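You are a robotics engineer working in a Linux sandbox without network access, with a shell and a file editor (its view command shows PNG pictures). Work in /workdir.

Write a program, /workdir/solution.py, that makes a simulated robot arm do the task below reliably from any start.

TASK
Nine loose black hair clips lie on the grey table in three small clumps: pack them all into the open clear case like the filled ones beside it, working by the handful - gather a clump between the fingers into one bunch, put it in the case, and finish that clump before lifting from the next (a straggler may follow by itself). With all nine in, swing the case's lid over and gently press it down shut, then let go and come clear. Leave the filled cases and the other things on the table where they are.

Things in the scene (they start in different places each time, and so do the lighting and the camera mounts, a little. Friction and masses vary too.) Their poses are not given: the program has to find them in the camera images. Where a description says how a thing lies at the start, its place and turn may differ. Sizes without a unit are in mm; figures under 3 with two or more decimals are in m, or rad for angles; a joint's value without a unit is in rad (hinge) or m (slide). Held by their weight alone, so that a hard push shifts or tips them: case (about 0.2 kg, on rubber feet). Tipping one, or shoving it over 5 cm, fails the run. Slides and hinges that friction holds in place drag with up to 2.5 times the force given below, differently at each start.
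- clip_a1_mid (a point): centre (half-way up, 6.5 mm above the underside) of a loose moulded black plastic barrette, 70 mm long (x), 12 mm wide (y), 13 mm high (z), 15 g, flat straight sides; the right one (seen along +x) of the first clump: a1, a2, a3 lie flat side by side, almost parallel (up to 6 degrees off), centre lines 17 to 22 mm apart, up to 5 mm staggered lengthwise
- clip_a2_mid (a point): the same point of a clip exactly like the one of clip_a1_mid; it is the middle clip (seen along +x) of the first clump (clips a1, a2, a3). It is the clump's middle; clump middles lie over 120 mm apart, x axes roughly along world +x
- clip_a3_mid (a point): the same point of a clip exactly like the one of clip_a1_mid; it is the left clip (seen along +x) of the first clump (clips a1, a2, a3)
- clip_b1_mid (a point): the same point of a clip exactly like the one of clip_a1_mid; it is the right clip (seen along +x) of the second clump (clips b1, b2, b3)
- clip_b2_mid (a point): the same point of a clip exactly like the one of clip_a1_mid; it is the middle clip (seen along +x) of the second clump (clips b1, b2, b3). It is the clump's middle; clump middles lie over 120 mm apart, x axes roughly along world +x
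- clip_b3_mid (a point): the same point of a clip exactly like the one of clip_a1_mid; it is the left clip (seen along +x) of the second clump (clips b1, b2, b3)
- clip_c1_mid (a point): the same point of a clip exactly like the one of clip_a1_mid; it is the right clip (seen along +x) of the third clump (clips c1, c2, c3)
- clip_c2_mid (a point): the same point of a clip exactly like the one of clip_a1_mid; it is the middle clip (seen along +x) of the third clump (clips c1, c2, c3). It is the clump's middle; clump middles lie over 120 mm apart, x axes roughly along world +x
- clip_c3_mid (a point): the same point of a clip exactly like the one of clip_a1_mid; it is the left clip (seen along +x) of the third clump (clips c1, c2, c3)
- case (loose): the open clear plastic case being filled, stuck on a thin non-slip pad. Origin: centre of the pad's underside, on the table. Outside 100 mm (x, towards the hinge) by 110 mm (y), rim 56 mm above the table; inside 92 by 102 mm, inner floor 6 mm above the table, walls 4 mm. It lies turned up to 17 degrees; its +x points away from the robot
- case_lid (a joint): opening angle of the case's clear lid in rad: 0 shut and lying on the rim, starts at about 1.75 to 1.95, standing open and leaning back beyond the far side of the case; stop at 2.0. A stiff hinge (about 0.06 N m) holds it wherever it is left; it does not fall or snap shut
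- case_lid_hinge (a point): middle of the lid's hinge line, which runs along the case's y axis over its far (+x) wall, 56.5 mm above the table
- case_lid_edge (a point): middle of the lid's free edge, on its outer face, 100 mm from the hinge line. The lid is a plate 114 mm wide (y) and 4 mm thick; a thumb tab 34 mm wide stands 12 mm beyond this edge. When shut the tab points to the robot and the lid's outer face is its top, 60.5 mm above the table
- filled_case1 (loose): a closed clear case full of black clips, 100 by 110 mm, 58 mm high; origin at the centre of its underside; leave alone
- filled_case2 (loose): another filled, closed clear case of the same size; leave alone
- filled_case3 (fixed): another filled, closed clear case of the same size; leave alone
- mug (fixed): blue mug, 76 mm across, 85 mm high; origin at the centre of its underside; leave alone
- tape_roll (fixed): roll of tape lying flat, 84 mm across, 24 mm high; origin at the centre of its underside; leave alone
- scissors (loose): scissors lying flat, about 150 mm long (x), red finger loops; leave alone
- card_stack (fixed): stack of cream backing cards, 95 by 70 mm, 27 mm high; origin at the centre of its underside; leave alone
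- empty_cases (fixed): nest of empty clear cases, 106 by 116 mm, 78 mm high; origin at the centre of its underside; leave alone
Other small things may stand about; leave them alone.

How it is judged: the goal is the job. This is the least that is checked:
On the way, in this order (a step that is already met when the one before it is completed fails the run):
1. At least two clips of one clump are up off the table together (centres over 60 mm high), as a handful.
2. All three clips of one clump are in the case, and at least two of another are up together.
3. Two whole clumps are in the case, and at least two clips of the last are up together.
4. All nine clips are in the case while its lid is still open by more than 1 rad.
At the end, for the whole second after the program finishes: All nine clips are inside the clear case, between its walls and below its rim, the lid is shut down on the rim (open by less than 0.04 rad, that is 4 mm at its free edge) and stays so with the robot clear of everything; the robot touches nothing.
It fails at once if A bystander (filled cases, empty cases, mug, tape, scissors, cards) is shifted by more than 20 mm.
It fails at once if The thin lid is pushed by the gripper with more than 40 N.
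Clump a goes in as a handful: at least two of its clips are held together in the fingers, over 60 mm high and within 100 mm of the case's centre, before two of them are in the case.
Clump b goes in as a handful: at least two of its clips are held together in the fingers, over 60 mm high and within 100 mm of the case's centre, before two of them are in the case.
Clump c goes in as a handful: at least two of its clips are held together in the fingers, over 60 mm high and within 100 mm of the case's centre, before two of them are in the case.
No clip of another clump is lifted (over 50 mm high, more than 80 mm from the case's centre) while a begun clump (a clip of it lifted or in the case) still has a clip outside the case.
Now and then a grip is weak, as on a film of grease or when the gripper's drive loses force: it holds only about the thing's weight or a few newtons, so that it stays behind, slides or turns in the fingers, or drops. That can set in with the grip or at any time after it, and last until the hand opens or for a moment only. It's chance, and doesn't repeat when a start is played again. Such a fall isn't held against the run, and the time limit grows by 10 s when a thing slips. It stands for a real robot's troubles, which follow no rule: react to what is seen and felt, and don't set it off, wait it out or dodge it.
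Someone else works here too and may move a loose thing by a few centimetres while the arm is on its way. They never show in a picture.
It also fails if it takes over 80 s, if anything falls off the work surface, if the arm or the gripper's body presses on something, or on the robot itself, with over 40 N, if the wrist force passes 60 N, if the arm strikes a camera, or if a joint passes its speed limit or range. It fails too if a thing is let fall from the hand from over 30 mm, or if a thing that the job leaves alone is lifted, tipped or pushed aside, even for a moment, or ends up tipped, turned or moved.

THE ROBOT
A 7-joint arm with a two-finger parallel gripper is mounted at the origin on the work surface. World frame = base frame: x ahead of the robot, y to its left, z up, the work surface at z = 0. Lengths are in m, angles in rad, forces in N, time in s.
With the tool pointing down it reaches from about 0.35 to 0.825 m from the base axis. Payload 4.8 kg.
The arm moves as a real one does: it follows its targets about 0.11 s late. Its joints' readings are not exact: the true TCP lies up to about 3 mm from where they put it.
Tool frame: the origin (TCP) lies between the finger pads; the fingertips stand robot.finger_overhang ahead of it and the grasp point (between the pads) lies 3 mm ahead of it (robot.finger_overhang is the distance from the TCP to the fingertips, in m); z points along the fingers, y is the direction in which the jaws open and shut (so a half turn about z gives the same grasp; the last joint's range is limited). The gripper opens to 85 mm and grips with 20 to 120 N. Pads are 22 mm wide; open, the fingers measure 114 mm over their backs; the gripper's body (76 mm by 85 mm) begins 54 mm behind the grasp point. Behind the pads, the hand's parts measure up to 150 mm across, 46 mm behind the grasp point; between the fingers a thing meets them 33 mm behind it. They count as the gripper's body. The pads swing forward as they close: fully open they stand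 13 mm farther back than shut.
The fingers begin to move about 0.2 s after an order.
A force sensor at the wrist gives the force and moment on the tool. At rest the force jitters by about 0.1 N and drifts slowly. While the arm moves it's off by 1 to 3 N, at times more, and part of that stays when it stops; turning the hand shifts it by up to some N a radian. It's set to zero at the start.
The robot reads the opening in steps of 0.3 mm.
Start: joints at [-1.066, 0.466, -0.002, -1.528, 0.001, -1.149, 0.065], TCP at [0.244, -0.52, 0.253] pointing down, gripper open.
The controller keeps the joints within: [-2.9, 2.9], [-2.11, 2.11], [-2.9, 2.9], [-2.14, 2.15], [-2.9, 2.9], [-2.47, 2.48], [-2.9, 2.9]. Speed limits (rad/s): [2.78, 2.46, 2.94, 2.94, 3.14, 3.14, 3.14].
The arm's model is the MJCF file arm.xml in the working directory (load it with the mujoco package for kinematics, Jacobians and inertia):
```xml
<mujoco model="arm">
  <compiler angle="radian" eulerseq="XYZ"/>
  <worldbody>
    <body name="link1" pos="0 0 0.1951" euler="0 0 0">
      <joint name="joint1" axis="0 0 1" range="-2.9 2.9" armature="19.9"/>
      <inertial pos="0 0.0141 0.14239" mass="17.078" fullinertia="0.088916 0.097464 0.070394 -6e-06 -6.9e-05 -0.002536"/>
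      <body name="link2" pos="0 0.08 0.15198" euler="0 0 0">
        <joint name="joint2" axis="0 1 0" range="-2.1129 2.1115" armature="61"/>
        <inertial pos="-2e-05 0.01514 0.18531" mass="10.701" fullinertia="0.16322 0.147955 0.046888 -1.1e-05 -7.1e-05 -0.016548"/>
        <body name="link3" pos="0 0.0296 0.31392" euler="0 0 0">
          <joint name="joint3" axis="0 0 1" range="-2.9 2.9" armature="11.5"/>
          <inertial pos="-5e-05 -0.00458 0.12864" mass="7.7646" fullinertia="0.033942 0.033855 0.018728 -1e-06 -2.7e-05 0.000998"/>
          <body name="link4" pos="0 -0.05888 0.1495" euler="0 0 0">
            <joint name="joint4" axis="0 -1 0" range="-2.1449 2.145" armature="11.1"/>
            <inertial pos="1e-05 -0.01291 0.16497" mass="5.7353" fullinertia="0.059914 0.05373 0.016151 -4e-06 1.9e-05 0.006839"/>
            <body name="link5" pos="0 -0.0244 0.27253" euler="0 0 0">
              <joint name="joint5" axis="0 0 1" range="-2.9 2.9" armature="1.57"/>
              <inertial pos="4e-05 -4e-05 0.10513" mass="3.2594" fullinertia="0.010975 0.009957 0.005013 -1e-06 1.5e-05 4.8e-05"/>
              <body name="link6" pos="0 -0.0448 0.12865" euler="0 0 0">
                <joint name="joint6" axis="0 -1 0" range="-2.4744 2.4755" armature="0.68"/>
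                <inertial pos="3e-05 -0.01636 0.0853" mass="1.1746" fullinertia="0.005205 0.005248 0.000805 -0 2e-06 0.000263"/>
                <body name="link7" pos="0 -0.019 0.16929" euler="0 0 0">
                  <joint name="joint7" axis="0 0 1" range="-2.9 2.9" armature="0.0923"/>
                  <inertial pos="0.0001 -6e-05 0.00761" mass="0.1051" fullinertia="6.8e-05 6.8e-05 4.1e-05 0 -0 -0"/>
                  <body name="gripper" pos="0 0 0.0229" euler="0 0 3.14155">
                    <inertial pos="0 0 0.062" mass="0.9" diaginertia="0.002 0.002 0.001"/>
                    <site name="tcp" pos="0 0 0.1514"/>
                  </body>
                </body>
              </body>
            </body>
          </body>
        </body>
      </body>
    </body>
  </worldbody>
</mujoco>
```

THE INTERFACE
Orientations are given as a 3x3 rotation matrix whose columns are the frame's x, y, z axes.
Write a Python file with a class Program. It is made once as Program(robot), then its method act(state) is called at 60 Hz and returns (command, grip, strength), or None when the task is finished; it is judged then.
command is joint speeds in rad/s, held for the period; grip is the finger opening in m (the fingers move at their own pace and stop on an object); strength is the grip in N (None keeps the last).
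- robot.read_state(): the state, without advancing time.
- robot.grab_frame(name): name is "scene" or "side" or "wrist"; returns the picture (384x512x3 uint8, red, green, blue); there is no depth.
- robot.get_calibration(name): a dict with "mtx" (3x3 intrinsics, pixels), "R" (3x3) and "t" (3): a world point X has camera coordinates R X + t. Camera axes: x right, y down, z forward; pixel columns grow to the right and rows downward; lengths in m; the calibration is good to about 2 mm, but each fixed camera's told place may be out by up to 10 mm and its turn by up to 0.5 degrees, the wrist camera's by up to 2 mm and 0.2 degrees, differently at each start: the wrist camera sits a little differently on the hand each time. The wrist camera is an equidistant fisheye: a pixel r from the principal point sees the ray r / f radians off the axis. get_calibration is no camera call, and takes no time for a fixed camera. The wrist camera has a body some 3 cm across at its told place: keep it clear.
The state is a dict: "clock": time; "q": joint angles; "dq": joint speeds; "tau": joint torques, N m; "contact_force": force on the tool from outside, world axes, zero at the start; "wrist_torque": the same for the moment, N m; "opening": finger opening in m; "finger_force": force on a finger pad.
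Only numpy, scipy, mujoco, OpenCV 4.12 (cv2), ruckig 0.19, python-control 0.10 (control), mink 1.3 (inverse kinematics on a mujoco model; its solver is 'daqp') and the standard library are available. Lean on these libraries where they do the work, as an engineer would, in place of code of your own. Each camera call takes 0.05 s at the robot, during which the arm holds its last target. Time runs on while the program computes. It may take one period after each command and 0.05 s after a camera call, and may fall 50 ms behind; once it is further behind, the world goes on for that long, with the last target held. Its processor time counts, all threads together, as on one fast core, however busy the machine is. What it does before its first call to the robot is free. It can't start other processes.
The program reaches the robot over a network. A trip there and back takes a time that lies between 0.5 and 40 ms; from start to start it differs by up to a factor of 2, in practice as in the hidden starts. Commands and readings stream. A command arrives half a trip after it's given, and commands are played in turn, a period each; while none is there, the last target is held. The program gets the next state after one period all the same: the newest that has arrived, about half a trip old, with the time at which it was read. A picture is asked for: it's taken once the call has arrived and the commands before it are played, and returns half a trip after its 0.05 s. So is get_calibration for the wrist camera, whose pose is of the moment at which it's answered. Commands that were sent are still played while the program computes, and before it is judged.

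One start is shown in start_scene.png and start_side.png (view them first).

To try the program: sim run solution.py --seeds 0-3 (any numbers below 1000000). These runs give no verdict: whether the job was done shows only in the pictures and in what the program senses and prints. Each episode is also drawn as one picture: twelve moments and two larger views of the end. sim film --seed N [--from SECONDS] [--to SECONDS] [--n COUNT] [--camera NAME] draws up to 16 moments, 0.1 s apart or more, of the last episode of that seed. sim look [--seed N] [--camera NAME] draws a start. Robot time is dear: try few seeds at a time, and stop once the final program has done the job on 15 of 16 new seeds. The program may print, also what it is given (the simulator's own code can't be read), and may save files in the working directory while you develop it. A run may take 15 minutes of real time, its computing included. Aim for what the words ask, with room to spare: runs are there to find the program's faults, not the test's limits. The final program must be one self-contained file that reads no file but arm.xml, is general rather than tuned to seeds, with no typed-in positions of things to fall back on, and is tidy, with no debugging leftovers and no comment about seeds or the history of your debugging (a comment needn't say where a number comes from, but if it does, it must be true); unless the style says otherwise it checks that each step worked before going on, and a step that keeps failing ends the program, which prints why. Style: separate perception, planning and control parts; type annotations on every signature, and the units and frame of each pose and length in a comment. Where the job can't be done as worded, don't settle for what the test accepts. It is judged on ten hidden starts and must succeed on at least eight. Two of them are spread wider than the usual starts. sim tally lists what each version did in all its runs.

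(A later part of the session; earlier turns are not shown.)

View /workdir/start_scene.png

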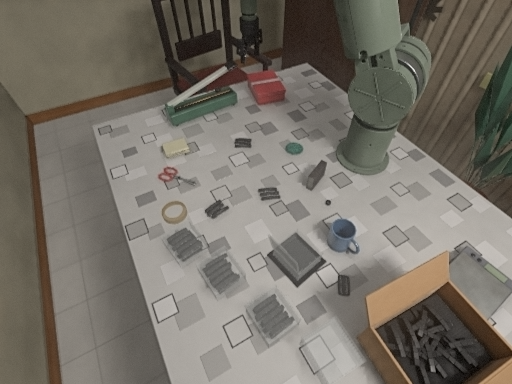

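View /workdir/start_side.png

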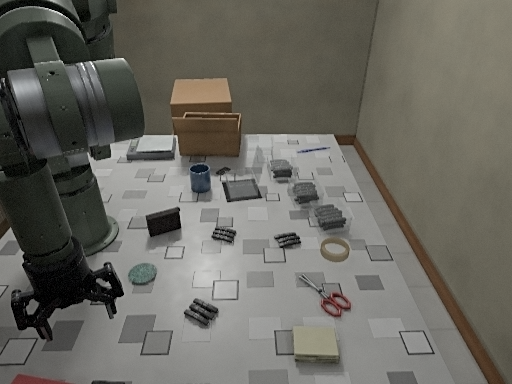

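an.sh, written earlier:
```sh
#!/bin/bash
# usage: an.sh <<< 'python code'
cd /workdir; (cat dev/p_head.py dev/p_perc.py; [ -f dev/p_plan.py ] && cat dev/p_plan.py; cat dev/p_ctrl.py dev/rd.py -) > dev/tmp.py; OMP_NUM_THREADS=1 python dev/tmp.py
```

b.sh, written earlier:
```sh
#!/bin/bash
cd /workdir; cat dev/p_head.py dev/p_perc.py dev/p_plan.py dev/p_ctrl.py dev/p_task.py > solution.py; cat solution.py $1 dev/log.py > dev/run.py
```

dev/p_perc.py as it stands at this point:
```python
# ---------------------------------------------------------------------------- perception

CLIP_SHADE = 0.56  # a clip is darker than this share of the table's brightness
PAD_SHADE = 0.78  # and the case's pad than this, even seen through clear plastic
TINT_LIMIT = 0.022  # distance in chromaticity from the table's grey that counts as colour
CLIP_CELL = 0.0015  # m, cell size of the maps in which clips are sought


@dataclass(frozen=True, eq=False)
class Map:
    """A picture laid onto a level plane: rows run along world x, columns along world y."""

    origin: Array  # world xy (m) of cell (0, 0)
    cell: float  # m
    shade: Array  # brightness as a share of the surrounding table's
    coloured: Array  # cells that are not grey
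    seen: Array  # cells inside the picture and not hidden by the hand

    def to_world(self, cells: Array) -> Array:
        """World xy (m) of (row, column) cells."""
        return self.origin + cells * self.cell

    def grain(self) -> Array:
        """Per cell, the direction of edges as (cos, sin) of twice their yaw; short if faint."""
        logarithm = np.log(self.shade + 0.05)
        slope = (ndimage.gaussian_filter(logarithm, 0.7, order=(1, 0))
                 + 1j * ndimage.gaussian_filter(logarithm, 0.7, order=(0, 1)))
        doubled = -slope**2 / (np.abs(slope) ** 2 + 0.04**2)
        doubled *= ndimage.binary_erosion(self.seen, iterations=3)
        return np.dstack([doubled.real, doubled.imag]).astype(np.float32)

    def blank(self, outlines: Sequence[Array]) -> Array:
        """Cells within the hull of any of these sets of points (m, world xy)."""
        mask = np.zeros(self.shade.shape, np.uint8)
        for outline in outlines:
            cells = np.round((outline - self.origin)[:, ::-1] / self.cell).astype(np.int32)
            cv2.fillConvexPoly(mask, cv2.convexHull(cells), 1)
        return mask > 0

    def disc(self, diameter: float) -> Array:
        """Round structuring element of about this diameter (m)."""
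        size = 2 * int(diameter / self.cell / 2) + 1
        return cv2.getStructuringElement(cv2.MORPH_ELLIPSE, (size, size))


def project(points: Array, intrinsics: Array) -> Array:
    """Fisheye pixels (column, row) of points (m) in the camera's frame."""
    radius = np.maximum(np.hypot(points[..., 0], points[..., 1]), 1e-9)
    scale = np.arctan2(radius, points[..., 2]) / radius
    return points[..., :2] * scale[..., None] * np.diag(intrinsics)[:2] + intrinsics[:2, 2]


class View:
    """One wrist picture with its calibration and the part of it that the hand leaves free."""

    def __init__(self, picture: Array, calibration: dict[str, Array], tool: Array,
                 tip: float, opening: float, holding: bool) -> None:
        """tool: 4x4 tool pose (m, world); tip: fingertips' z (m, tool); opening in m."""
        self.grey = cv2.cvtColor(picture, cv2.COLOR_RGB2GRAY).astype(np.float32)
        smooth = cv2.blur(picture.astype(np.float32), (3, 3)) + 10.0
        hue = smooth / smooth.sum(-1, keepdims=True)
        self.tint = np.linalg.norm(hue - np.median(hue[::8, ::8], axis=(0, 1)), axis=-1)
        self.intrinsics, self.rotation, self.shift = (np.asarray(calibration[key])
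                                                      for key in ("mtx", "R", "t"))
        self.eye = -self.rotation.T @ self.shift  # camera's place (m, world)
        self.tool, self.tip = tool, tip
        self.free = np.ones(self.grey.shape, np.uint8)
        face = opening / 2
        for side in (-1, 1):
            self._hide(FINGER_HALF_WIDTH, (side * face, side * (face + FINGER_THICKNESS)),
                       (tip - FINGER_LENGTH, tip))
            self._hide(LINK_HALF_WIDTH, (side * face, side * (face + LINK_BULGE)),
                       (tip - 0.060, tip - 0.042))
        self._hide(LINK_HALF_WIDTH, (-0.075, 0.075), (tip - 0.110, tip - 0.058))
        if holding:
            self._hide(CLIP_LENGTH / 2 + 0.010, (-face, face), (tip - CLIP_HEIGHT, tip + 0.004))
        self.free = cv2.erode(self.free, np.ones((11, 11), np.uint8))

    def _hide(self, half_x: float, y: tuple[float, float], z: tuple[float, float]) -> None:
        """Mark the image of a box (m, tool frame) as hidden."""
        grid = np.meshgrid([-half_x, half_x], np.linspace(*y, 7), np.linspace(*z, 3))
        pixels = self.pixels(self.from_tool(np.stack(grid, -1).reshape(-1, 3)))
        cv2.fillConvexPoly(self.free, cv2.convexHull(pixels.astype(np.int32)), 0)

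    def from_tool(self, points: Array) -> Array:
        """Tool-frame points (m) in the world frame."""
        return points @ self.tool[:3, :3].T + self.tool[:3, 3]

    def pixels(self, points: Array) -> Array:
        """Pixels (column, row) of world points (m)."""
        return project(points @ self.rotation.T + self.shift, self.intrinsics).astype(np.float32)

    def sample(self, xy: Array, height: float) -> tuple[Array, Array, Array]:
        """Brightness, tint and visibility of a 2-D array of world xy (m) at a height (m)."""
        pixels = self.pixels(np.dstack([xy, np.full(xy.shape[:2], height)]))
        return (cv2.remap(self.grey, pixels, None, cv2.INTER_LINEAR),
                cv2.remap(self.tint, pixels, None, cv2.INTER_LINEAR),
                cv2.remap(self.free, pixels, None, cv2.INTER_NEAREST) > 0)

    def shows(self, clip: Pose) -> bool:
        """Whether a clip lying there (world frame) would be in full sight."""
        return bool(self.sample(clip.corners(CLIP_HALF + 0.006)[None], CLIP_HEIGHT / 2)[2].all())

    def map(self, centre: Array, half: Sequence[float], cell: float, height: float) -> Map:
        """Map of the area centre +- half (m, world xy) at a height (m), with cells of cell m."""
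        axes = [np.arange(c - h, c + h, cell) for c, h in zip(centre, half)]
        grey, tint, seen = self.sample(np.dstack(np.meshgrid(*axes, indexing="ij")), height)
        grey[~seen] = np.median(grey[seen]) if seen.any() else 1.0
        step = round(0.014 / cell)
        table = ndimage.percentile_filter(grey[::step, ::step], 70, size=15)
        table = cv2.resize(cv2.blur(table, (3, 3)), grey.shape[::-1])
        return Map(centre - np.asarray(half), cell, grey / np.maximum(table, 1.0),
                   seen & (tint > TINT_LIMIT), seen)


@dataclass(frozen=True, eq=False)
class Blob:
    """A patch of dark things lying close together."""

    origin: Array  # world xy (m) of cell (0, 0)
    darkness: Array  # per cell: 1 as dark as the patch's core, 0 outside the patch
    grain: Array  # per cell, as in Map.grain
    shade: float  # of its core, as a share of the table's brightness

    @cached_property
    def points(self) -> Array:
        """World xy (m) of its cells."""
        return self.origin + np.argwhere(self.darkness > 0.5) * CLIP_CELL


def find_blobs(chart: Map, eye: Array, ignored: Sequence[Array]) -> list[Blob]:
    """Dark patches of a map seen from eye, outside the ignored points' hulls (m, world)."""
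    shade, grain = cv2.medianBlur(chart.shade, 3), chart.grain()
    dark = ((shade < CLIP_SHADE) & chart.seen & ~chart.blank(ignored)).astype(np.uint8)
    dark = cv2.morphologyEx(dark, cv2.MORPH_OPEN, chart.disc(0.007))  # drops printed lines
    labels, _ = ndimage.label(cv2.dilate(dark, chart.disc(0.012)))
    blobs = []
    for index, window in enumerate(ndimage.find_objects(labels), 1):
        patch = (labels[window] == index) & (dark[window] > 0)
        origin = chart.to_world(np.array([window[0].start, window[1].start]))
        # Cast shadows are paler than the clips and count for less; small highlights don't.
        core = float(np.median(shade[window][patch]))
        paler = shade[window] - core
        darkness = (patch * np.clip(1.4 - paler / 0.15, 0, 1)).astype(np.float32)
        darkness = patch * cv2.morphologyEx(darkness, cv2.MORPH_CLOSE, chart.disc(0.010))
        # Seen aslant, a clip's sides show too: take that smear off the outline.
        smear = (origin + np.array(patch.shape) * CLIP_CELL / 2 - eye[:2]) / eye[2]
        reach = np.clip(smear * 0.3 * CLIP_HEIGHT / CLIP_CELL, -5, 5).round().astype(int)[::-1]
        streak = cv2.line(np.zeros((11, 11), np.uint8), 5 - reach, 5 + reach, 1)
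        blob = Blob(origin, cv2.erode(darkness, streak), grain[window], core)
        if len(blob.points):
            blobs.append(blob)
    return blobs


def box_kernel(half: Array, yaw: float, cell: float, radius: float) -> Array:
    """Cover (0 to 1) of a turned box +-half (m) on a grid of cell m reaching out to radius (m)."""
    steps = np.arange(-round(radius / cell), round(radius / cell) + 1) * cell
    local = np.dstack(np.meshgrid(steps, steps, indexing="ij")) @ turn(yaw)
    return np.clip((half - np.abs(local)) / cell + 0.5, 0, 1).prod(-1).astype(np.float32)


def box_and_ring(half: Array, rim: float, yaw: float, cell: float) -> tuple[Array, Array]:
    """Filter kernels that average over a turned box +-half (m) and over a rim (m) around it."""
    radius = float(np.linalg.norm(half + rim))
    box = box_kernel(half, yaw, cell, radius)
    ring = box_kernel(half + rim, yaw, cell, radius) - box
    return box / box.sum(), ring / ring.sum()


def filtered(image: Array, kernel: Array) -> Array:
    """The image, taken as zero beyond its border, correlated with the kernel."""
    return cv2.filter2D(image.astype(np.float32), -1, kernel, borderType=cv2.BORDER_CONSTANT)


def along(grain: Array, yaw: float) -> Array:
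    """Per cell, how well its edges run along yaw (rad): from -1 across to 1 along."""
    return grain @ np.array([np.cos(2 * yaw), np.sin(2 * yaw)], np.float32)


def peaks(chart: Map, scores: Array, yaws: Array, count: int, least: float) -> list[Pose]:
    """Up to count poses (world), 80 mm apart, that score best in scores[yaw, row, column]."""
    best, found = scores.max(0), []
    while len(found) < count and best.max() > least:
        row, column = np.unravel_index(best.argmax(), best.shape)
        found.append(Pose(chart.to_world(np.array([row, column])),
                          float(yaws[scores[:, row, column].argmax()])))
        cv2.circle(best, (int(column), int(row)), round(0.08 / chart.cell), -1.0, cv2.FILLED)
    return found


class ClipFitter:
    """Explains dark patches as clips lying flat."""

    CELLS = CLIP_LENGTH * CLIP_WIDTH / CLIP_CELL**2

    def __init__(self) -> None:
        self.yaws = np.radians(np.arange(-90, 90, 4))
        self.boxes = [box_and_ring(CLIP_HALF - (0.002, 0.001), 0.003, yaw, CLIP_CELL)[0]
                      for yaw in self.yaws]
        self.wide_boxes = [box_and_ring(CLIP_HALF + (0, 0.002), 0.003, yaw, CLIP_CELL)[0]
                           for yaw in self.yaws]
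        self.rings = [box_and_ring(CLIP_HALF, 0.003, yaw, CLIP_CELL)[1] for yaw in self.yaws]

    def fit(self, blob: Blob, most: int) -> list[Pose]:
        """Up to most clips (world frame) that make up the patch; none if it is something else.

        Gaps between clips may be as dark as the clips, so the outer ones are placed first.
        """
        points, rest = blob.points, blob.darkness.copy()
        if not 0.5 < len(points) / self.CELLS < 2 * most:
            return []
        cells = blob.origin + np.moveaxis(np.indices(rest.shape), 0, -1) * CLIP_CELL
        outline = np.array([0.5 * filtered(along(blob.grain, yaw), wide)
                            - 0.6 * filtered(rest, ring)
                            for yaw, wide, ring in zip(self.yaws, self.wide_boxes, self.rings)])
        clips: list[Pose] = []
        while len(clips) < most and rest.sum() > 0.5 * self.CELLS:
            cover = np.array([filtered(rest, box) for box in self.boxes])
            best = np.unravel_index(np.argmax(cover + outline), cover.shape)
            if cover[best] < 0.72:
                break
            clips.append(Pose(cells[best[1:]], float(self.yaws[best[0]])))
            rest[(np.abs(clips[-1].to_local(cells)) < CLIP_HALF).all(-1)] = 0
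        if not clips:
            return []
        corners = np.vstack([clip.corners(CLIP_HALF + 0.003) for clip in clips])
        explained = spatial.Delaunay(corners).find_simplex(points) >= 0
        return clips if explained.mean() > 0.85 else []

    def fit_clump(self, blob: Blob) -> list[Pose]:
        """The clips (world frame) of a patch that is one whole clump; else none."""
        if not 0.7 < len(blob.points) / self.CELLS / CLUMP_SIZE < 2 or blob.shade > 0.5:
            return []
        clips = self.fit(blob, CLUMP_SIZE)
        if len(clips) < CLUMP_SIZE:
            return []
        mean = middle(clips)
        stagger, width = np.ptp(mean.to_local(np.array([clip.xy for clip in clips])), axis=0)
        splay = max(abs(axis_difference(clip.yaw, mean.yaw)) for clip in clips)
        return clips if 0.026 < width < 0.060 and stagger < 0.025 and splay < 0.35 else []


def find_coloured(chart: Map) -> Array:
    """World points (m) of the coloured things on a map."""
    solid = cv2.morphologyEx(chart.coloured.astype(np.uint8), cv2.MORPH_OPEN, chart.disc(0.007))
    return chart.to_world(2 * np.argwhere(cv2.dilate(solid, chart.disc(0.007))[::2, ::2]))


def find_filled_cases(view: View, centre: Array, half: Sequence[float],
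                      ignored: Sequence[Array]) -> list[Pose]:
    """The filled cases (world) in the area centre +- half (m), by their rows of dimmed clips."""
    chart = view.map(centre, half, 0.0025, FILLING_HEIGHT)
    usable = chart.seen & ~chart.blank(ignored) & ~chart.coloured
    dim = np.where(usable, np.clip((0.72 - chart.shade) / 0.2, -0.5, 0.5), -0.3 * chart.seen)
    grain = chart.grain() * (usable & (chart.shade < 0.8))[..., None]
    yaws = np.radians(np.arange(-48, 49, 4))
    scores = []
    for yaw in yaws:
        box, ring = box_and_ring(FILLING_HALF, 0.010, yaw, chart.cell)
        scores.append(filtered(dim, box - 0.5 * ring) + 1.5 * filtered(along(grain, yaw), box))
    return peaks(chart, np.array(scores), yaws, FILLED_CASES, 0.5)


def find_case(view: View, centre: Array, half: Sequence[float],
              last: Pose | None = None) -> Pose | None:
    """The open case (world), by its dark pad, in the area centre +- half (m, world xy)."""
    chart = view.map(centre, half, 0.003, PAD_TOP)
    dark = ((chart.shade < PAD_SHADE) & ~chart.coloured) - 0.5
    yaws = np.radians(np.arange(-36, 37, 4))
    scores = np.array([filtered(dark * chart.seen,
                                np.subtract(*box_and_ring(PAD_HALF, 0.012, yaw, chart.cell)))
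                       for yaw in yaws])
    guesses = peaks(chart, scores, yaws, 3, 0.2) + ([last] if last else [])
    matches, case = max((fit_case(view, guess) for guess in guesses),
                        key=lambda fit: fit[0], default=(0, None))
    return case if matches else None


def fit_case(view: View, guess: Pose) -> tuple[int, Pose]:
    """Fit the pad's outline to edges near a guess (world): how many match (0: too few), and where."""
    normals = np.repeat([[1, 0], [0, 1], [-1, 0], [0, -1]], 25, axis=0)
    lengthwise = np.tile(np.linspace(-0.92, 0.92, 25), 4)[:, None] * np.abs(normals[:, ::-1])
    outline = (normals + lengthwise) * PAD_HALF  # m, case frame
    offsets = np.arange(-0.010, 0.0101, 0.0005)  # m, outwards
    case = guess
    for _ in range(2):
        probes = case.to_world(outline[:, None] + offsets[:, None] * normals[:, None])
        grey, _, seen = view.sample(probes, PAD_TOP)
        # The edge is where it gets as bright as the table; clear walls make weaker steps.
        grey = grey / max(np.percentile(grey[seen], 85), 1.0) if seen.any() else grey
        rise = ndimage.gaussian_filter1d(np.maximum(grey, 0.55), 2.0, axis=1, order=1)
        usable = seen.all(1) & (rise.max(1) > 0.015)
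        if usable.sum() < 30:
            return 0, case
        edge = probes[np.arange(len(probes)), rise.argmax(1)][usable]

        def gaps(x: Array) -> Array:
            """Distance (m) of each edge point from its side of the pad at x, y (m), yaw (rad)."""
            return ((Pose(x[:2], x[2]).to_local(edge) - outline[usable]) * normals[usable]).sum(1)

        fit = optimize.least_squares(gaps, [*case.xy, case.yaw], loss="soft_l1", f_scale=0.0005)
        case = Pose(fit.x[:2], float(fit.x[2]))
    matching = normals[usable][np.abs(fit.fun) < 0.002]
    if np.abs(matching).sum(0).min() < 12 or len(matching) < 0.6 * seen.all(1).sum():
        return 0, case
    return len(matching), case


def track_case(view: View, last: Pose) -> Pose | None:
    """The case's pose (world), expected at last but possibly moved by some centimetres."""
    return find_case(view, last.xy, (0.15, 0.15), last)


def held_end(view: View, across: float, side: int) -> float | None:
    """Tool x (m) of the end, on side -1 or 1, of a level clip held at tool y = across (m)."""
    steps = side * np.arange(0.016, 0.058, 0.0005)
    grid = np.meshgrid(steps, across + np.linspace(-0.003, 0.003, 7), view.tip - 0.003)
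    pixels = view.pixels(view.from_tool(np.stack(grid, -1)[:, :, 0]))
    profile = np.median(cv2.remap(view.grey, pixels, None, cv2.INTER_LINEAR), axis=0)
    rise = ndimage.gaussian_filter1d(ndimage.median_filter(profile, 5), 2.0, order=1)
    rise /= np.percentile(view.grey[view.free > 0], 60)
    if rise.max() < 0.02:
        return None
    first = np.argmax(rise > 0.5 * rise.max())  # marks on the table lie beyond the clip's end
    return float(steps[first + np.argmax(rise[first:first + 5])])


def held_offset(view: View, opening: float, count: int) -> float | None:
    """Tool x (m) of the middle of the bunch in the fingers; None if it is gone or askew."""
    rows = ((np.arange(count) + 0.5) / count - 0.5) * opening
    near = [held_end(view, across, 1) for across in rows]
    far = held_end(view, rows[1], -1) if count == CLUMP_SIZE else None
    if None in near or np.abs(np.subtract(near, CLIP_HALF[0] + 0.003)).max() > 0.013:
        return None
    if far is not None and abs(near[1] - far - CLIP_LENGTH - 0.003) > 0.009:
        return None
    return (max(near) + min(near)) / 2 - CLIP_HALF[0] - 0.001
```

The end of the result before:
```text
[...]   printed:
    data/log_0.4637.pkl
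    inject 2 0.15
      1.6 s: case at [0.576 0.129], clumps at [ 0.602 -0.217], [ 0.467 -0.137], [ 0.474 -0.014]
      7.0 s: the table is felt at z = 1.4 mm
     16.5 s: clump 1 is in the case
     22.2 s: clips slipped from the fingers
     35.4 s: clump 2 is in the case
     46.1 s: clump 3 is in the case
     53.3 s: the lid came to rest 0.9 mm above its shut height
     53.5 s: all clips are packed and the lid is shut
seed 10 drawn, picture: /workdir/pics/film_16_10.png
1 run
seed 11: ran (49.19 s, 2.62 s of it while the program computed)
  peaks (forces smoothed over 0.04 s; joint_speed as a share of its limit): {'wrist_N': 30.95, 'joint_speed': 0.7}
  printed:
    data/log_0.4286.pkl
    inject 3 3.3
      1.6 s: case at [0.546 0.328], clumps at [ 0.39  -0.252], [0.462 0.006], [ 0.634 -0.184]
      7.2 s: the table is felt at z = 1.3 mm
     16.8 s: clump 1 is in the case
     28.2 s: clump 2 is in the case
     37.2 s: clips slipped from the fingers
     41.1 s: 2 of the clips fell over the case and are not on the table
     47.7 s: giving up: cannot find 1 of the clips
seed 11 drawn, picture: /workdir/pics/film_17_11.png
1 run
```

```bash
cd /workdir && dev/an.sh <<'E'
S,T=load('0.4286'); ims=[overlay(l) for l in S if l['st']['clock']>35.5][:6]
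S,T=load('0.4524'); ims+=[overlay(l) for l in S if l['st']['clock']>10][:3]
sheet(ims,3)
E
```

View /workdir/pics/v0.png

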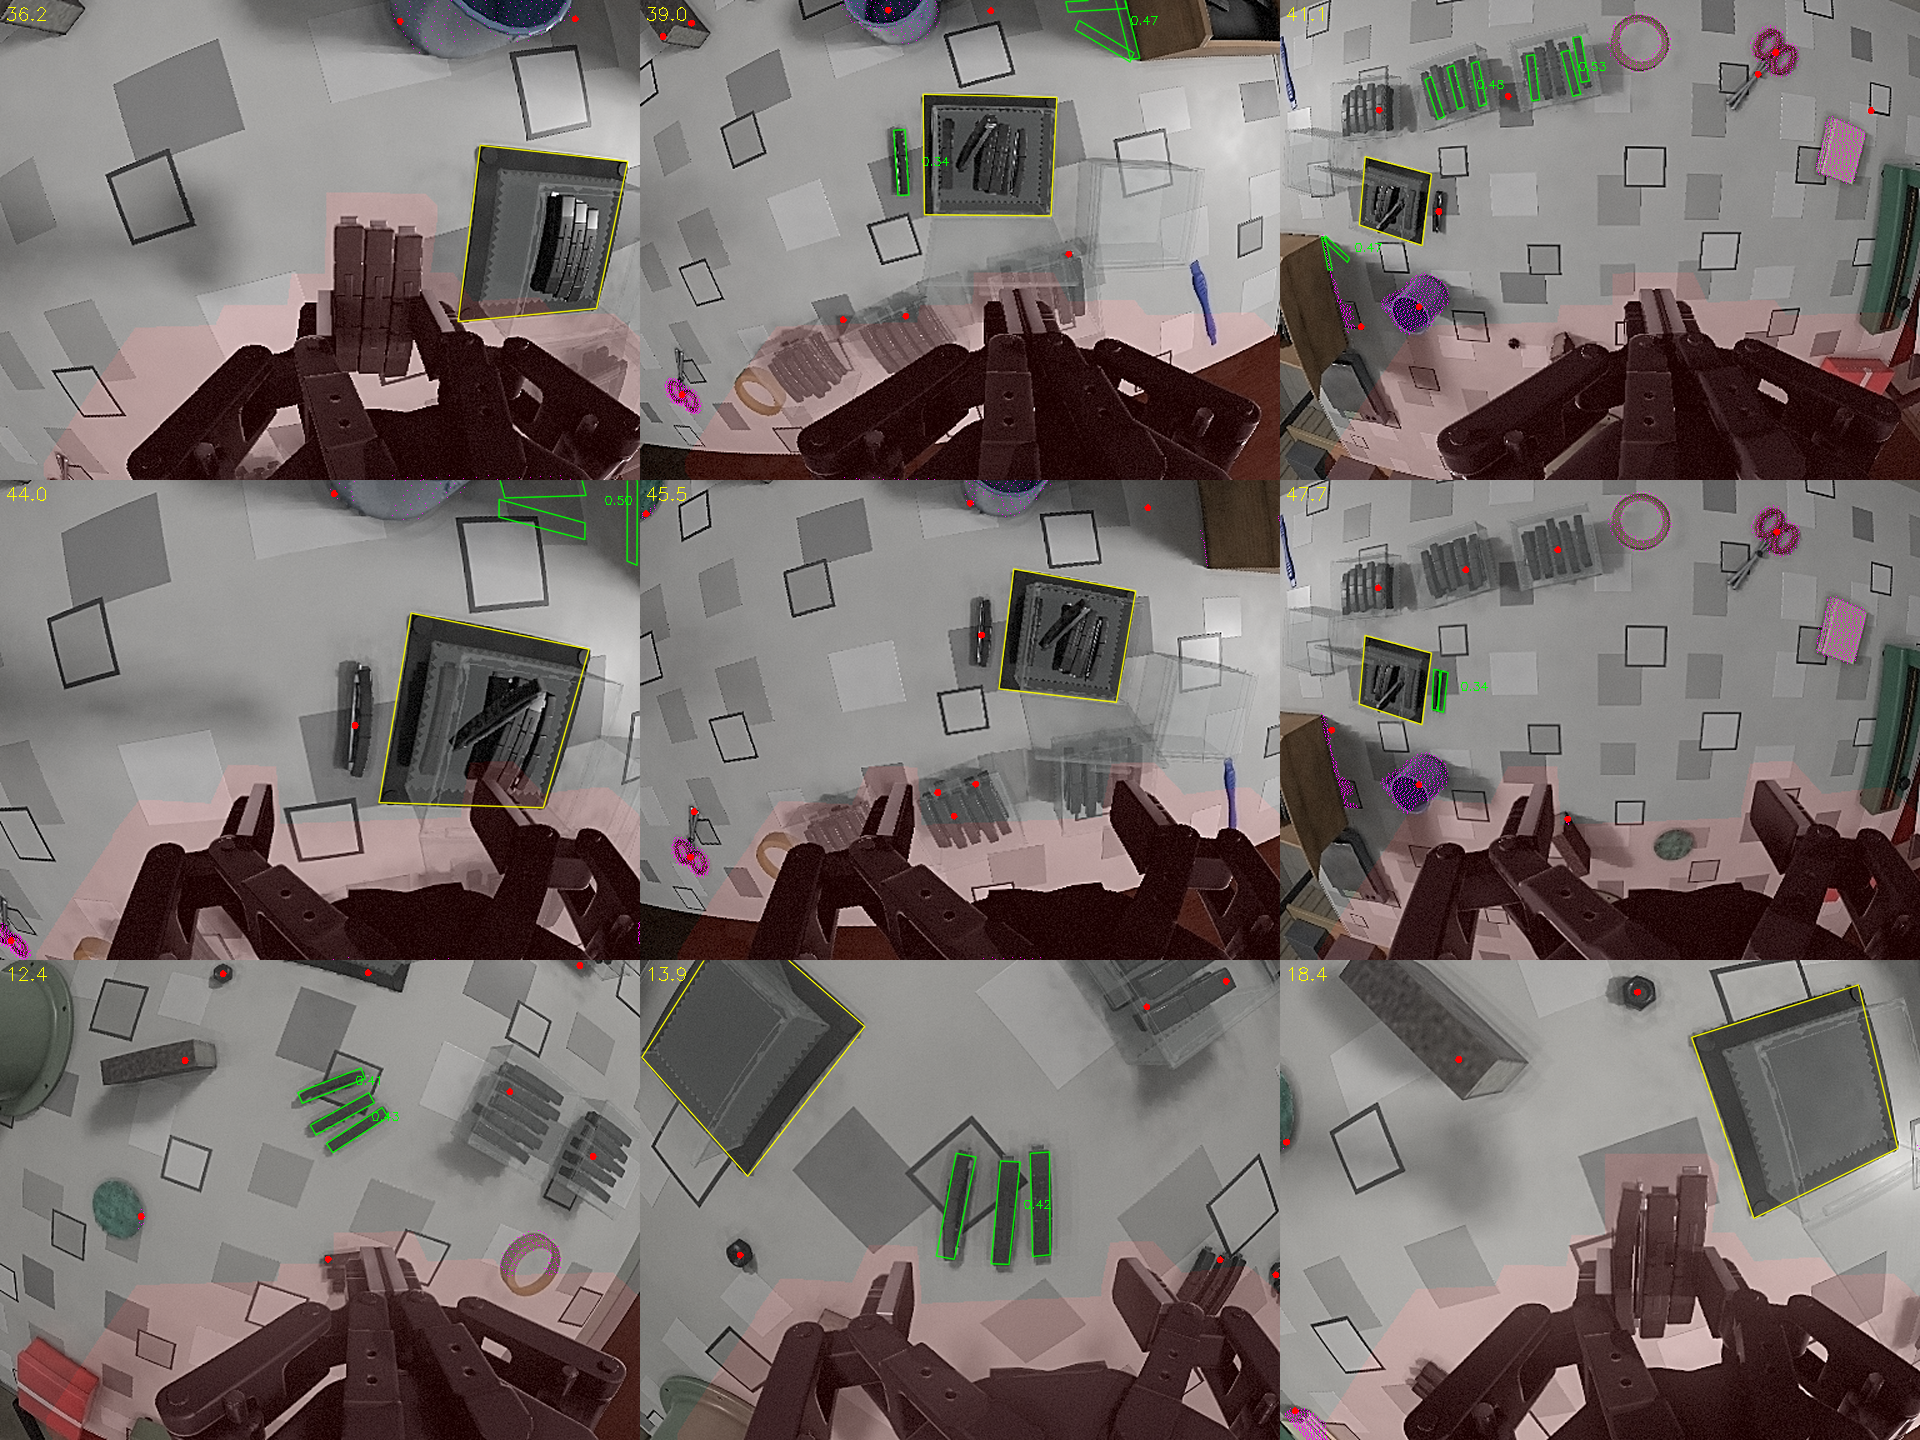

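```bash
cd /workdir && python - <<'E'
exec(open('dev/ed.py').read())
s=open('dev/p_perc.py').read()
s=sub(s,"    dark = cv2.morphologyEx(dark, cv2.MORPH_OPEN, chart.disc(0.007))","    # A clip on its side shows its bright spring as a line along it.\n    dark = cv2.morphologyEx(dark, cv2.MORPH_CLOSE, np.ones((3, 3), np.uint8))\n    dark = cv2.morphologyEx(dark, cv2.MORPH_OPEN, chart.disc(0.007))")
open('dev/p_perc.py','w').write(s)
E
dev/an.sh <<'E'
S,T=load('0.4286')
for l in S:
    if l['st']['clock']>38:
        v=mkview(l); c=find_case(v,np.array([.55,.3]),(.2,.2)); ch=v.map(np.array([.53,.22]),(.08,.08),CLIP_CELL,.0065)
        print([(round(b.shade,2),len(b.points),[(k.xy.round(3),round(k.yaw,2)) for k in FIT.fit(b,3)]) for b in find_blobs(ch,v.eye,[c.corners(PAD_HALF+.003)])])
E
dev/b.sh; sim run dev/run.py --seeds 12-19
```

```text
[(0.35, 400, [(array([0.532, 0.234]), -0.24)])]
[(0.34, 559, [])]
[(0.36, 524, [])]
[(0.37, 559, [])]
[(0.34, 594, [(array([0.527, 0.238]), -0.17), (array([0.524, 0.227]), -0.24)])]
seed 12: ran (49.17 s, 1.7 s of it while the program computed)
  peaks (forces smoothed over 0.04 s; joint_speed as a share of its limit): {'wrist_N': 31.54, 'joint_speed': 0.75}
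  printed:
    data/log_0.4659.pkl
      1.6 s: case at [0.573 0.269], clumps at [ 0.504 -0.303], [0.528 0.072], [ 0.682 -0.172]
      7.2 s: the table is felt at z = 1.6 mm
     16.8 s: clump 1 is in the case
     29.0 s: clump 2 is in the case
     40.5 s: clump 3 is in the case
     47.7 s: the lid came to rest 0.4 mm above its shut height
     47.9 s: all clips are packed and the lid is shut
seed 13: ran (46.83 s, 1.68 s of it while the program computed)
  peaks (forces smoothed over 0.04 s; joint_speed as a share of its limit): {'wrist_N': 29.88, 'joint_speed': 0.7}; upsets: ['case was moved 32 mm at 10.1 s']
  printed:
    data/log_0.4059.pkl
      1.6 s: case at [0.533 0.249], clumps at [ 0.668 -0.103], [ 0.557 -0.15 ], [ 0.471 -0.051]
      7.1 s: the table is felt at z = 1.4 mm
     16.4 s: clump 1 is in the case
     27.2 s: clump 2 is in the case
     38.0 s: clump 3 is in the case
     45.3 s: the lid came to rest 0.0 mm above its shut height
     45.5 s: all clips are packed and the lid is shut
seed 14: ran (52.28 s, 1.26 s of it while the program computed)
  peaks (forces smoothed over 0.04 s; joint_speed as a share of its limit): {'wrist_N': 32.59, 'joint_speed': 0.74}
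  printed:
    data/log_0.4587.pkl
      1.6 s: case at [0.523 0.192], clumps at [ 0.463 -0.204], [ 0.692 -0.148], [ 0.598 -0.006]
      8.8 s: the table is felt at z = 1.8 mm
     18.9 s: clump 1 is in the case
     31.1 s: clump 2 is in the case
     43.5 s: clump 3 is in the case
     50.8 s: the lid came to rest 0.1 mm above its shut height
     51.0 s: all clips are packed and the lid is shut
seed 15: ran (49.56 s, 1.32 s of it while the program computed)
  peaks (forces smoothed over 0.04 s; joint_speed as a share of its limit): {'wrist_N': 31.59, 'joint_speed': 0.73}
  printed:
    data/log_0.4398.pkl
      1.6 s: case at [0.469 0.225], clumps at [ 0.562 -0.205], [ 0.529 -0.116], [0.552 0.001]
      6.9 s: the table is felt at z = 1.6 mm
     16.5 s: clump 1 is in the case
     28.8 s: clump 2 is in the case
     40.8 s: clump 3 is in the case
     48.1 s: the lid came to rest 0.2 mm above its shut height
     48.3 s: all clips are packed and the lid is shut
seed 16: ran (49.61 s, 1.64 s of it while the program computed)
  peaks (forces smoothed over 0.04 s; joint_speed as a share of its limit): {'wrist_N': 31.13, 'joint_speed': 0.68}; upsets: ['case was moved 20 mm at 10.2 s']
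  printed:
    data/log_0.4518.pkl
      1.6 s: case at [0.454 0.35 ], clumps at [ 0.478 -0.126], [0.472 0.024], [ 0.578 -0.089]
      7.1 s: the table is felt at z = 1.4 mm
     16.5 s: clump 1 is in the case
     28.8 s: clump 2 is in the case
     41.0 s: clump 3 is in the case
     48.1 s: the lid came to rest 0.7 mm above its shut height
     48.3 s: all clips are packed and the lid is shut
seed 17: ran (13.9 s, 0.98 s of it while the program computed)
  peaks (forces smoothed over 0.04 s; joint_speed as a share of its limit): {'wrist_N': 31.35, 'joint_speed': 0.68}
  printed:
    data/log_0.4150.pkl
      1.6 s: case at [0.538 0.313], clumps at [ 0.707 -0.104], [ 0.57  -0.054], [ 0.538 -0.151]
      6.9 s: the table is felt at z = 1.7 mm
     12.5 s: giving up: lost sight of the case
seed 18: ran (49.16 s, 1.57 s of it while the program computed)
  peaks (forces smoothed over 0.04 s; joint_speed as a share of its limit): {'wrist_N': 30.38, 'joint_speed': 0.79}; upsets: ['case was moved 35 mm at 3.8 s']
  printed:
    data/log_0.4298.pkl
      1.6 s: case at [0.411 0.25 ], clumps at [0.426 0.087], [ 0.635 -0.154], [ 0.525 -0.152]
      7.2 s: the table is felt at z = 1.3 mm
     16.7 s: clump 1 is in the case
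     28.9 s: clump 2 is in the case
     40.5 s: clump 3 is in the case
     47.7 s: the lid came to rest 0.6 mm above its shut height
     47.9 s: all clips are packed and the lid is shut
seed 19: ran (51.07 s, 1.93 s of it while the program computed)
  peaks (forces smoothed over 0.04 s; joint_speed as a share of its limit): {'wrist_N': 31.84, 'joint_speed': 0.72}
  printed:
    data/log_0.4266.pkl
      1.6 s: case at [0.533 0.244], clumps at [ 0.593 -0.132], [ 0.538 -0.036], [0.527 0.058]
      9.6 s: the table is felt at z = 1.6 mm
     19.3 s: clump 1 is in the case
     29.8 s: clump 2 is in the case
     42.2 s: clump 3 is in the case
     49.6 s: the lid came to rest 0.0 mm above its shut height
     49.8 s: all clips are packed and the lid is shut
seed 12 drawn, picture: /workdir/pics/film_25_12.png
seed 13 drawn, picture: /workdir/pics/film_25_13.png
seed 14 drawn, picture: /workdir/pics/film_25_14.png
seed 15 drawn, picture: /workdir/pics/film_25_15.png
seed 16 drawn, picture: /workdir/pics/film_25_16.png
seed 17 drawn, picture: /workdir/pics/film_25_17.png
seed 18 drawn, picture: /workdir/pics/film_25_18.png
seed 19 drawn, picture: /workdir/pics/film_25_19.png
8 run
```

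```bash
cd /workdir && dev/an.sh <<'E'
S,T=load('0.4150'); ims=[overlay(l,sc=1.8) for l in S[-2:]]
v=mkview(S[-1]); print(fit_case(v,Pose(np.array([.538,.313]),0)), track_case(mkview(S[-2]),Pose(np.array([.538,.313]),0)))
S,T=load('0.4286'); l=[l for l in S if l['st']['clock']>43][0]; v=mkview(l)
ch=v.map(np.array([.53,.22]),(.06,.06),CLIP_CELL,.0065); c=find_case(v,np.array([.55,.3]),(.2,.2))
b=find_blobs(ch,v.eye,[c.corners(PAD_HALF+.003)])[0]
for a in (ch.shade,b.darkness):
    im=np.zeros((691,921,3),np.uint8); z=cv2.resize(np.clip(a*220,0,255).astype(np.uint8),None,fx=8,fy=8,interpolation=0); im[:z.shape[0],:z.shape[1]]=z[...,None]; ims.append(im)
sheet([i[:691,:921] for i in ims],2)
E
```

View /workdir/pics/v0.png

```text
(0, Pose(xy=array([0.5386, 0.3152]), yaw=0.10912631640215363)) Pose(xy=array([0.5395, 0.3126]), yaw=0.09013093869758214)
```

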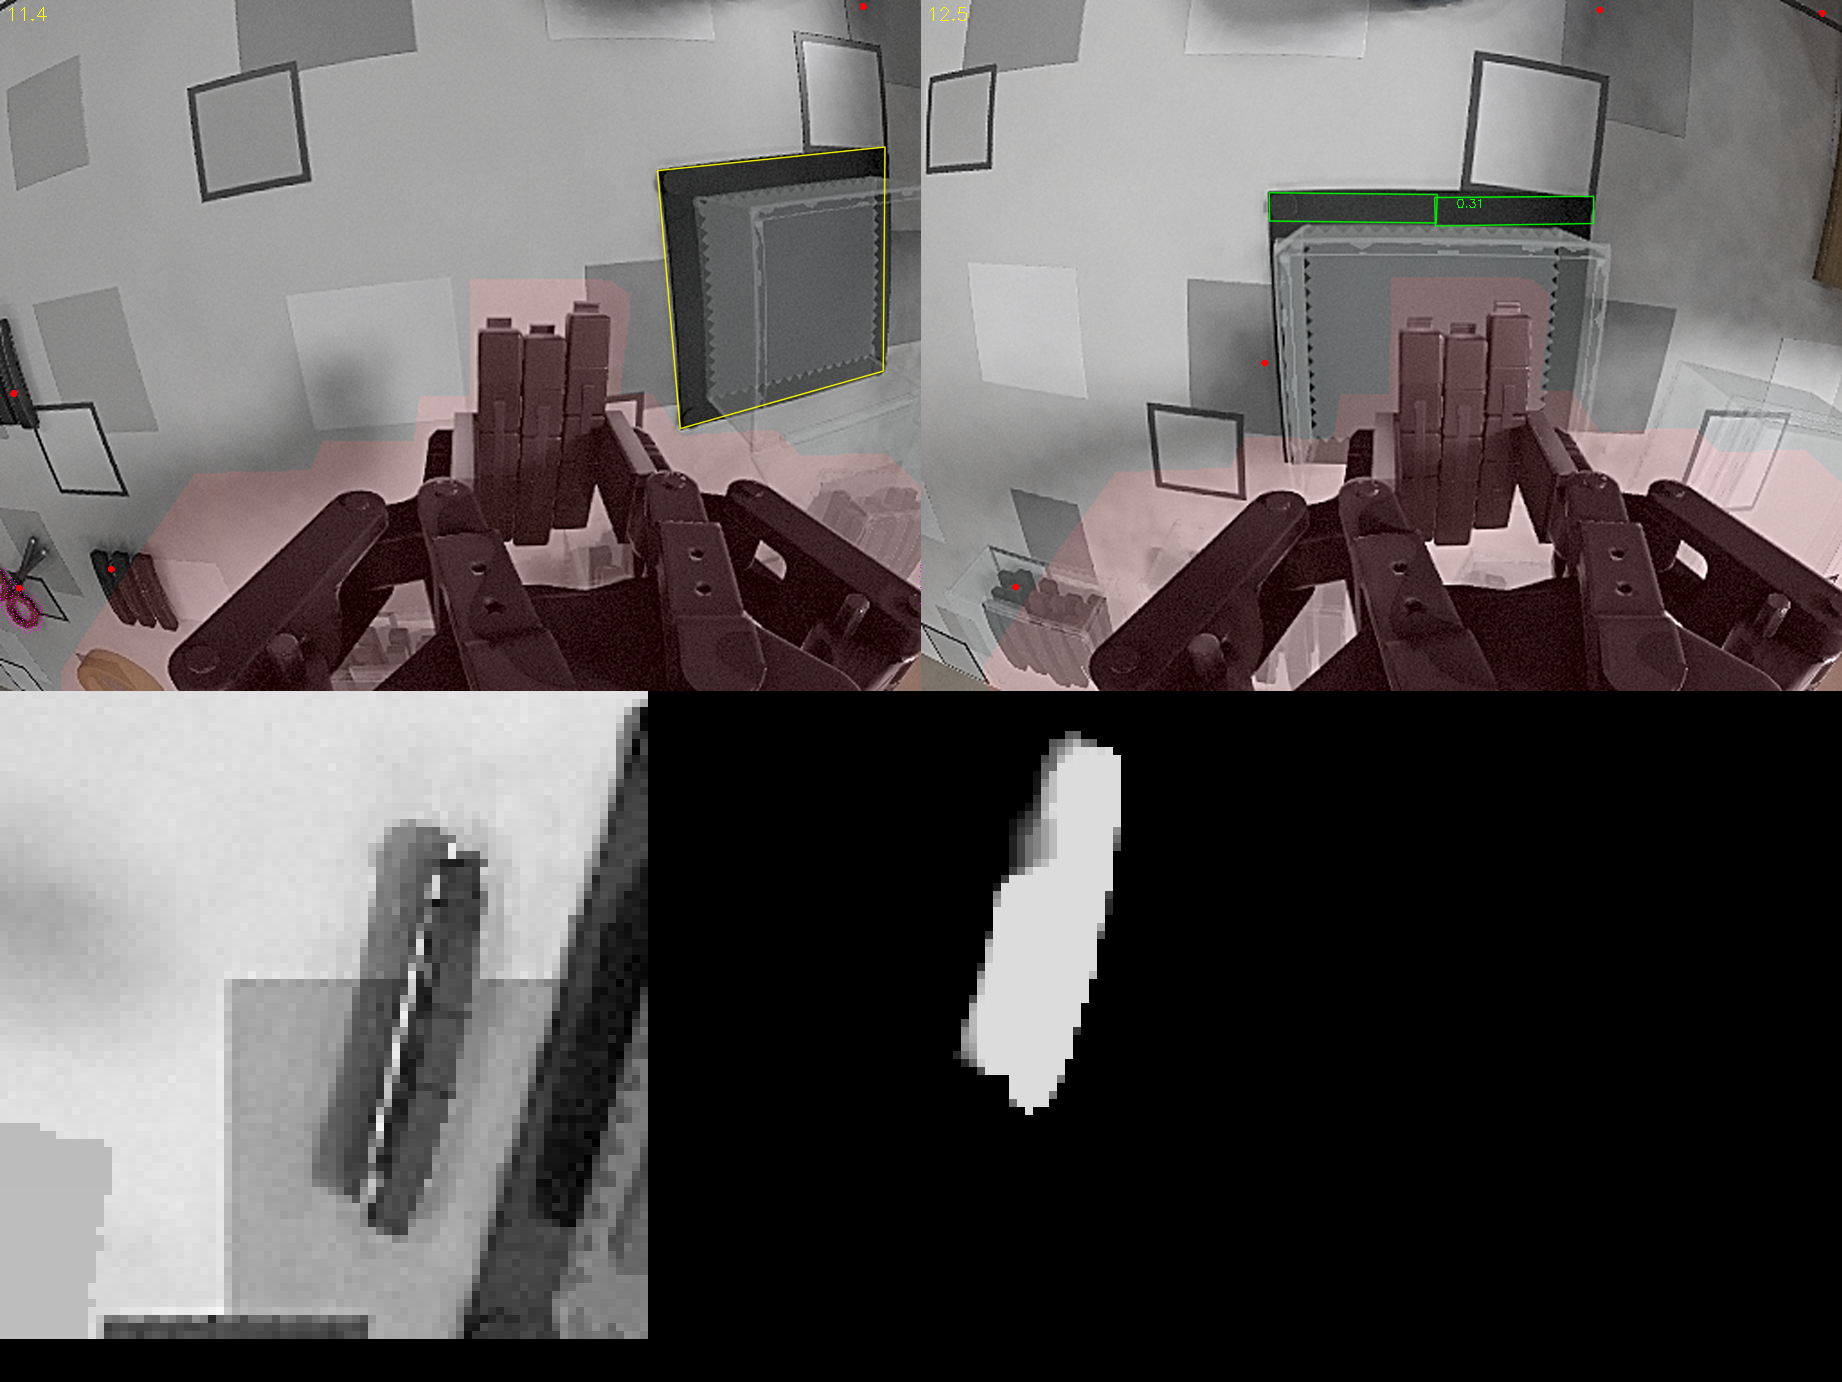

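```bash
cd /workdir && python - <<'E'
exec(open('dev/ed.py').read())
s=open('dev/p_perc.py').read()
s=between(s,"    # A clip on its side shows","    dark = cv2.morphologyEx(dark, cv2.MORPH_OPEN","")
s=sub(s,"clip.corners(CLIP_HALF + 0.003) for clip in clips","clip.corners(CLIP_HALF + SHADOW_REACH) for clip in clips")
s=sub(s,"explained.mean() > 0.85","explained.mean() > 0.92")
s=sub(s,"self.CELLS < 2 * most","self.CELLS < 2 * most + 0.5")
s=sub(s,"CLIP_CELL = ","SHADOW_REACH = 0.010  # m, of a clip's shadow, which is as dark as the clip on a dark tile\nCLIP_CELL = ")
s=sub(s,"    def grain(self)",'''    def under(self, clip: Pose, values: Array, half: Array) -> Array:
        """The per-cell values within +-half (m) of a clip's pose (world)."""
        cells = np.round((clip.cloud(half) - self.origin) / self.cell).astype(int)
        return values[tuple(np.clip(cells, 0, np.array(self.shade.shape) - 1).T)]

    def grain(self)''')
s=between(s,"    for _ in range(2):\n        probes","        edge = probes",'''    for spread in (0.02, 0.003):  # m, of the edges about the outline found so far
        probes = case.to_world(outline[:, None] + offsets[:, None] * normals[:, None])
        grey, _, seen = view.sample(probes, PAD_TOP)
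        grey = grey / max(np.percentile(grey[seen], 85), 1.0) if seen.any() else grey
        # The edge is where it stays brighter outwards; the clear walls make mere lines.
        rise = ndimage.gaussian_filter1d(ndimage.grey_opening(grey, (1, 7)), 2.0, axis=1, order=1)
        usable = seen.all(1) & (rise.max(1) > 0.008)
        if usable.sum() < 30:
            return 0, case
        rise *= np.exp(-0.5 * (offsets / spread) ** 2)
''')
open('dev/p_perc.py','w').write(s)
E
dev/an.sh <<'E'
real=[];false=[]
for k in recent(30):
    S,T=load(k); last=None; out=[]; cl=None
    for n,l in enumerate(S):
        if l['name']!='wrist': continue
        v=mkview(l); p=v.tool[:3,3]
        if n==0: last=find_case(v,np.array([.58,0]),(.3,.5))
        elif np.linalg.norm(p[:2]-last.xy)<.2 and l['st']['opening']<.05 and p[2]>.08:
            c=track_case(v,last)
            out.append('--' if c is None else '%d:%.0f,%.0f,%.0f'%(fit_case(v,c)[0],*((c.xy-last.xy)*1e3),np.degrees(c.yaw-last.yaw))); last=c or last
        if n==0 or (p[2]>.08 and l['st']['opening']>.055) or p[2]>.2:
            ch=v.map(p[:2],(.25,.4) if n==0 else (.2,.2),CLIP_CELL,.0065); g=ch.grain(); B=find_blobs(ch,v.eye,[last.corners(PAD_HALF+.003)])
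            if n==0:
                cl=[middle(K) for b in B if (K:=FIT.fit_clump(b))]; fl=find_filled_cases(v,np.array([.58,0]),(.3,.5),[last.corners(PAD_HALF)]+[c.corners(np.full(2,.046)) for c in cl])
            for b in B:
                for K in FIT.fit(b,3):
                    if any(distance(K,f)<.07 for f in fl): continue
                    r=(float(np.median(ch.under(K,ch.shade,CLIP_HALF-.002))),float(ch.under(K,along(g,K.yaw),CLIP_HALF+(0,.002)).mean()),ch.under(K,ch.coloured,CLIP_HALF).mean())
                    (real if any(distance(K,c)<.035 for c in cl) else false).append((*np.round(r,2).tolist(),k,round(l['st']['clock']),K.xy.round(2).tolist()))
    print(k,len(cl),' '.join(out))
R=np.array([r[:3] for r in real]); print(len(R),np.percentile(R,[0,1,5,50,95,99,100],axis=0))
for f in sorted(false):
    if f[2]<.3: print(f)
E
```

```text
0.4487 3 73:24,-8,0 63:-0,-0,-0 65:-0,1,0 97:1,-1,0 64:-1,0,-0 65:0,-0,0 98:1,-0,0 64:-0,0,-0 66:-0,1,0
0.4511 3 70:-8,23,0 65:1,-2,-0 72:-1,1,0 64:1,-0,-0 67:-0,1,0 64:0,-1,-1 86:0,-0,0
0.4041 3 67:4,-0,0 64:-0,0,-0 64:-1,-1,0 64:2,3,-0 68:-1,-2,0 64:1,2,-0 88:-0,-1,-0
0.4360 3 65:5,3,0 62:1,-3,-1 67:-1,2,1 63:1,-2,-1 68:-1,2,0 62:1,-2,-0 84:-0,-0,0
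0.4462 3 87:5,-3,0 64:1,1,-0 92:0,0,0 63:-0,-0,-0 90:0,0,0 64:-0,-0,-0 84:1,-0,0
0.4296 3 84:15,11,0 64:0,-0,-0 93:0,1,-0 64:-0,-1,-0 68:-1,1,1 65:1,-1,-0 98:0,0,0
0.4724 3 95:1,-0,-0 66:0,0,-0 93:-0,-1,0 65:0,1,-0 68:1,-1,0 64:-1,1,-0 86:-0,-0,-0
0.4524 3 98:-15,-10,0 64:-0,2,0 66:0,0,0 64:-0,-1,-0 68:-0,-0,0 64:0,0,-0 85:-0,-1,0
0.4637 3 81:6,-6,0 63:2,2,-0 66:-1,2,0 66:-0,-1,-0 72:-0,-0,0 64:1,1,0 95:-1,-1,0
0.4286 3 66:7,1,0 63:1,0,-0 68:1,-0,0 64:-0,-1,-0 67:-0,1,0 99:-0,-1,-0
0.4059 3 83:-14,-24,0 66:0,-1,-0 93:0,1,0 63:0,-1,-0 68:-1,1,0 64:0,-2,-0 80:-0,0,0
0.4659 3 68:2,-2,0 66:1,-1,-0 89:1,1,-1 65:-1,-1,-0 67:0,1,1 64:-0,-0,-0 85:1,-0,-0
0.4587 3 66:6,-1,0 66:0,-1,-0 69:1,1,0 65:-1,-1,-1 67:-0,0,1 66:0,0,-0 99:0,-0,0
0.4398 3 85:6,-5,0 64:-0,-1,-0 89:0,1,0 65:-1,-1,-0 90:1,1,-0 66:-1,-1,0 99:1,-0,0
0.4150 3 88:1,-1,0 62:0,-1,-0
0.4518 3 59:26,-5,1 66:0,-1,-0 68:0,2,1 65:-0,-3,-1 69:-0,2,0 65:-0,-2,-0 98:1,-0,0
0.4298 3 59:38,14,0 64:-0,1,-0 66:1,2,0 66:-1,-2,-1 67:2,2,0 66:-2,-2,-0 99:1,-0,0
0.4266 3 86:3,-4,0 64:1,1,-0 67:0,-0,0 63:-0,0,-0 69:-0,-0,0 62:1,-0,-0 98:-0,0,0
400 [[ 0.19   -0.03    0.    ]
 [ 0.24    0.0497  0.    ]
 [ 0.27    0.1     0.    ]
 [ 0.34    0.27    0.    ]
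 [ 0.43    0.4105  0.    ]
 [ 0.4501  0.49    0.    ]
 [ 0.49    0.55    0.    ]]
(0.28, 0.12, 0.0, '0.4724', 29, [0.6, 0.0])
(0.29, -0.15, 0.0, '0.4462', 43, [0.43, 0.39])
(0.29, 0.26, 0.0, '0.4724', 29, [0.59, -0.01])
(0.31, 0.28, 0.0, '0.4724', 29, [0.6, 0.01])
(0.31, 0.43, 0.0, '0.4286', 46, [0.53, 0.24])
(0.32, 0.2, 0.0, '0.4462', 43, [0.43, 0.38])
(0.32, 0.47, 0.0, '0.4286', 44, [0.53, 0.24])
(0.33, 0.02, 0.0, '0.4462', 43, [0.42, 0.4])
(0.33, 0.31, 0.0, '0.4286', 39, [0.53, 0.24])
(0.38, -0.28, 0.0, '0.4298', 41, [0.42, 0.39])
(0.4, 0.32, 0.0, '0.4524', 14, [0.45, 0.02])
(0.41, 0.32, 0.0, '0.4524', 12, [0.43, 0.05])
(0.41, 0.38, 0.0, '0.4524', 14, [0.47, 0.01])
(0.43, 0.3, 0.0, '0.4524', 12, [0.45, 0.02])
(0.43, 0.43, 0.0, '0.4524', 12, [0.47, 0.02])
(0.46, 0.47, 0.0, '0.4524', 14, [0.43, 0.05])
(0.48, -0.03, 0.0, '0.4286', 46, [0.39, 0.38])
(0.48, -0.01, 0.0, '0.4286', 44, [0.4, 0.4])
(0.48, 0.0, 0.0, '0.4286', 39, [0.44, 0.48])
(0.48, 0.19, 0.0, '0.4286', 39, [0.46, 0.49])
(0.49, 0.0, 0.0, '0.4286', 39, [0.42, 0.48])
(0.51, 0.14, 0.0, '0.4286', 44, [0.42, 0.38])
(0.53, 0.04, 0.0, '0.4286', 46, [0.41, 0.39])
```

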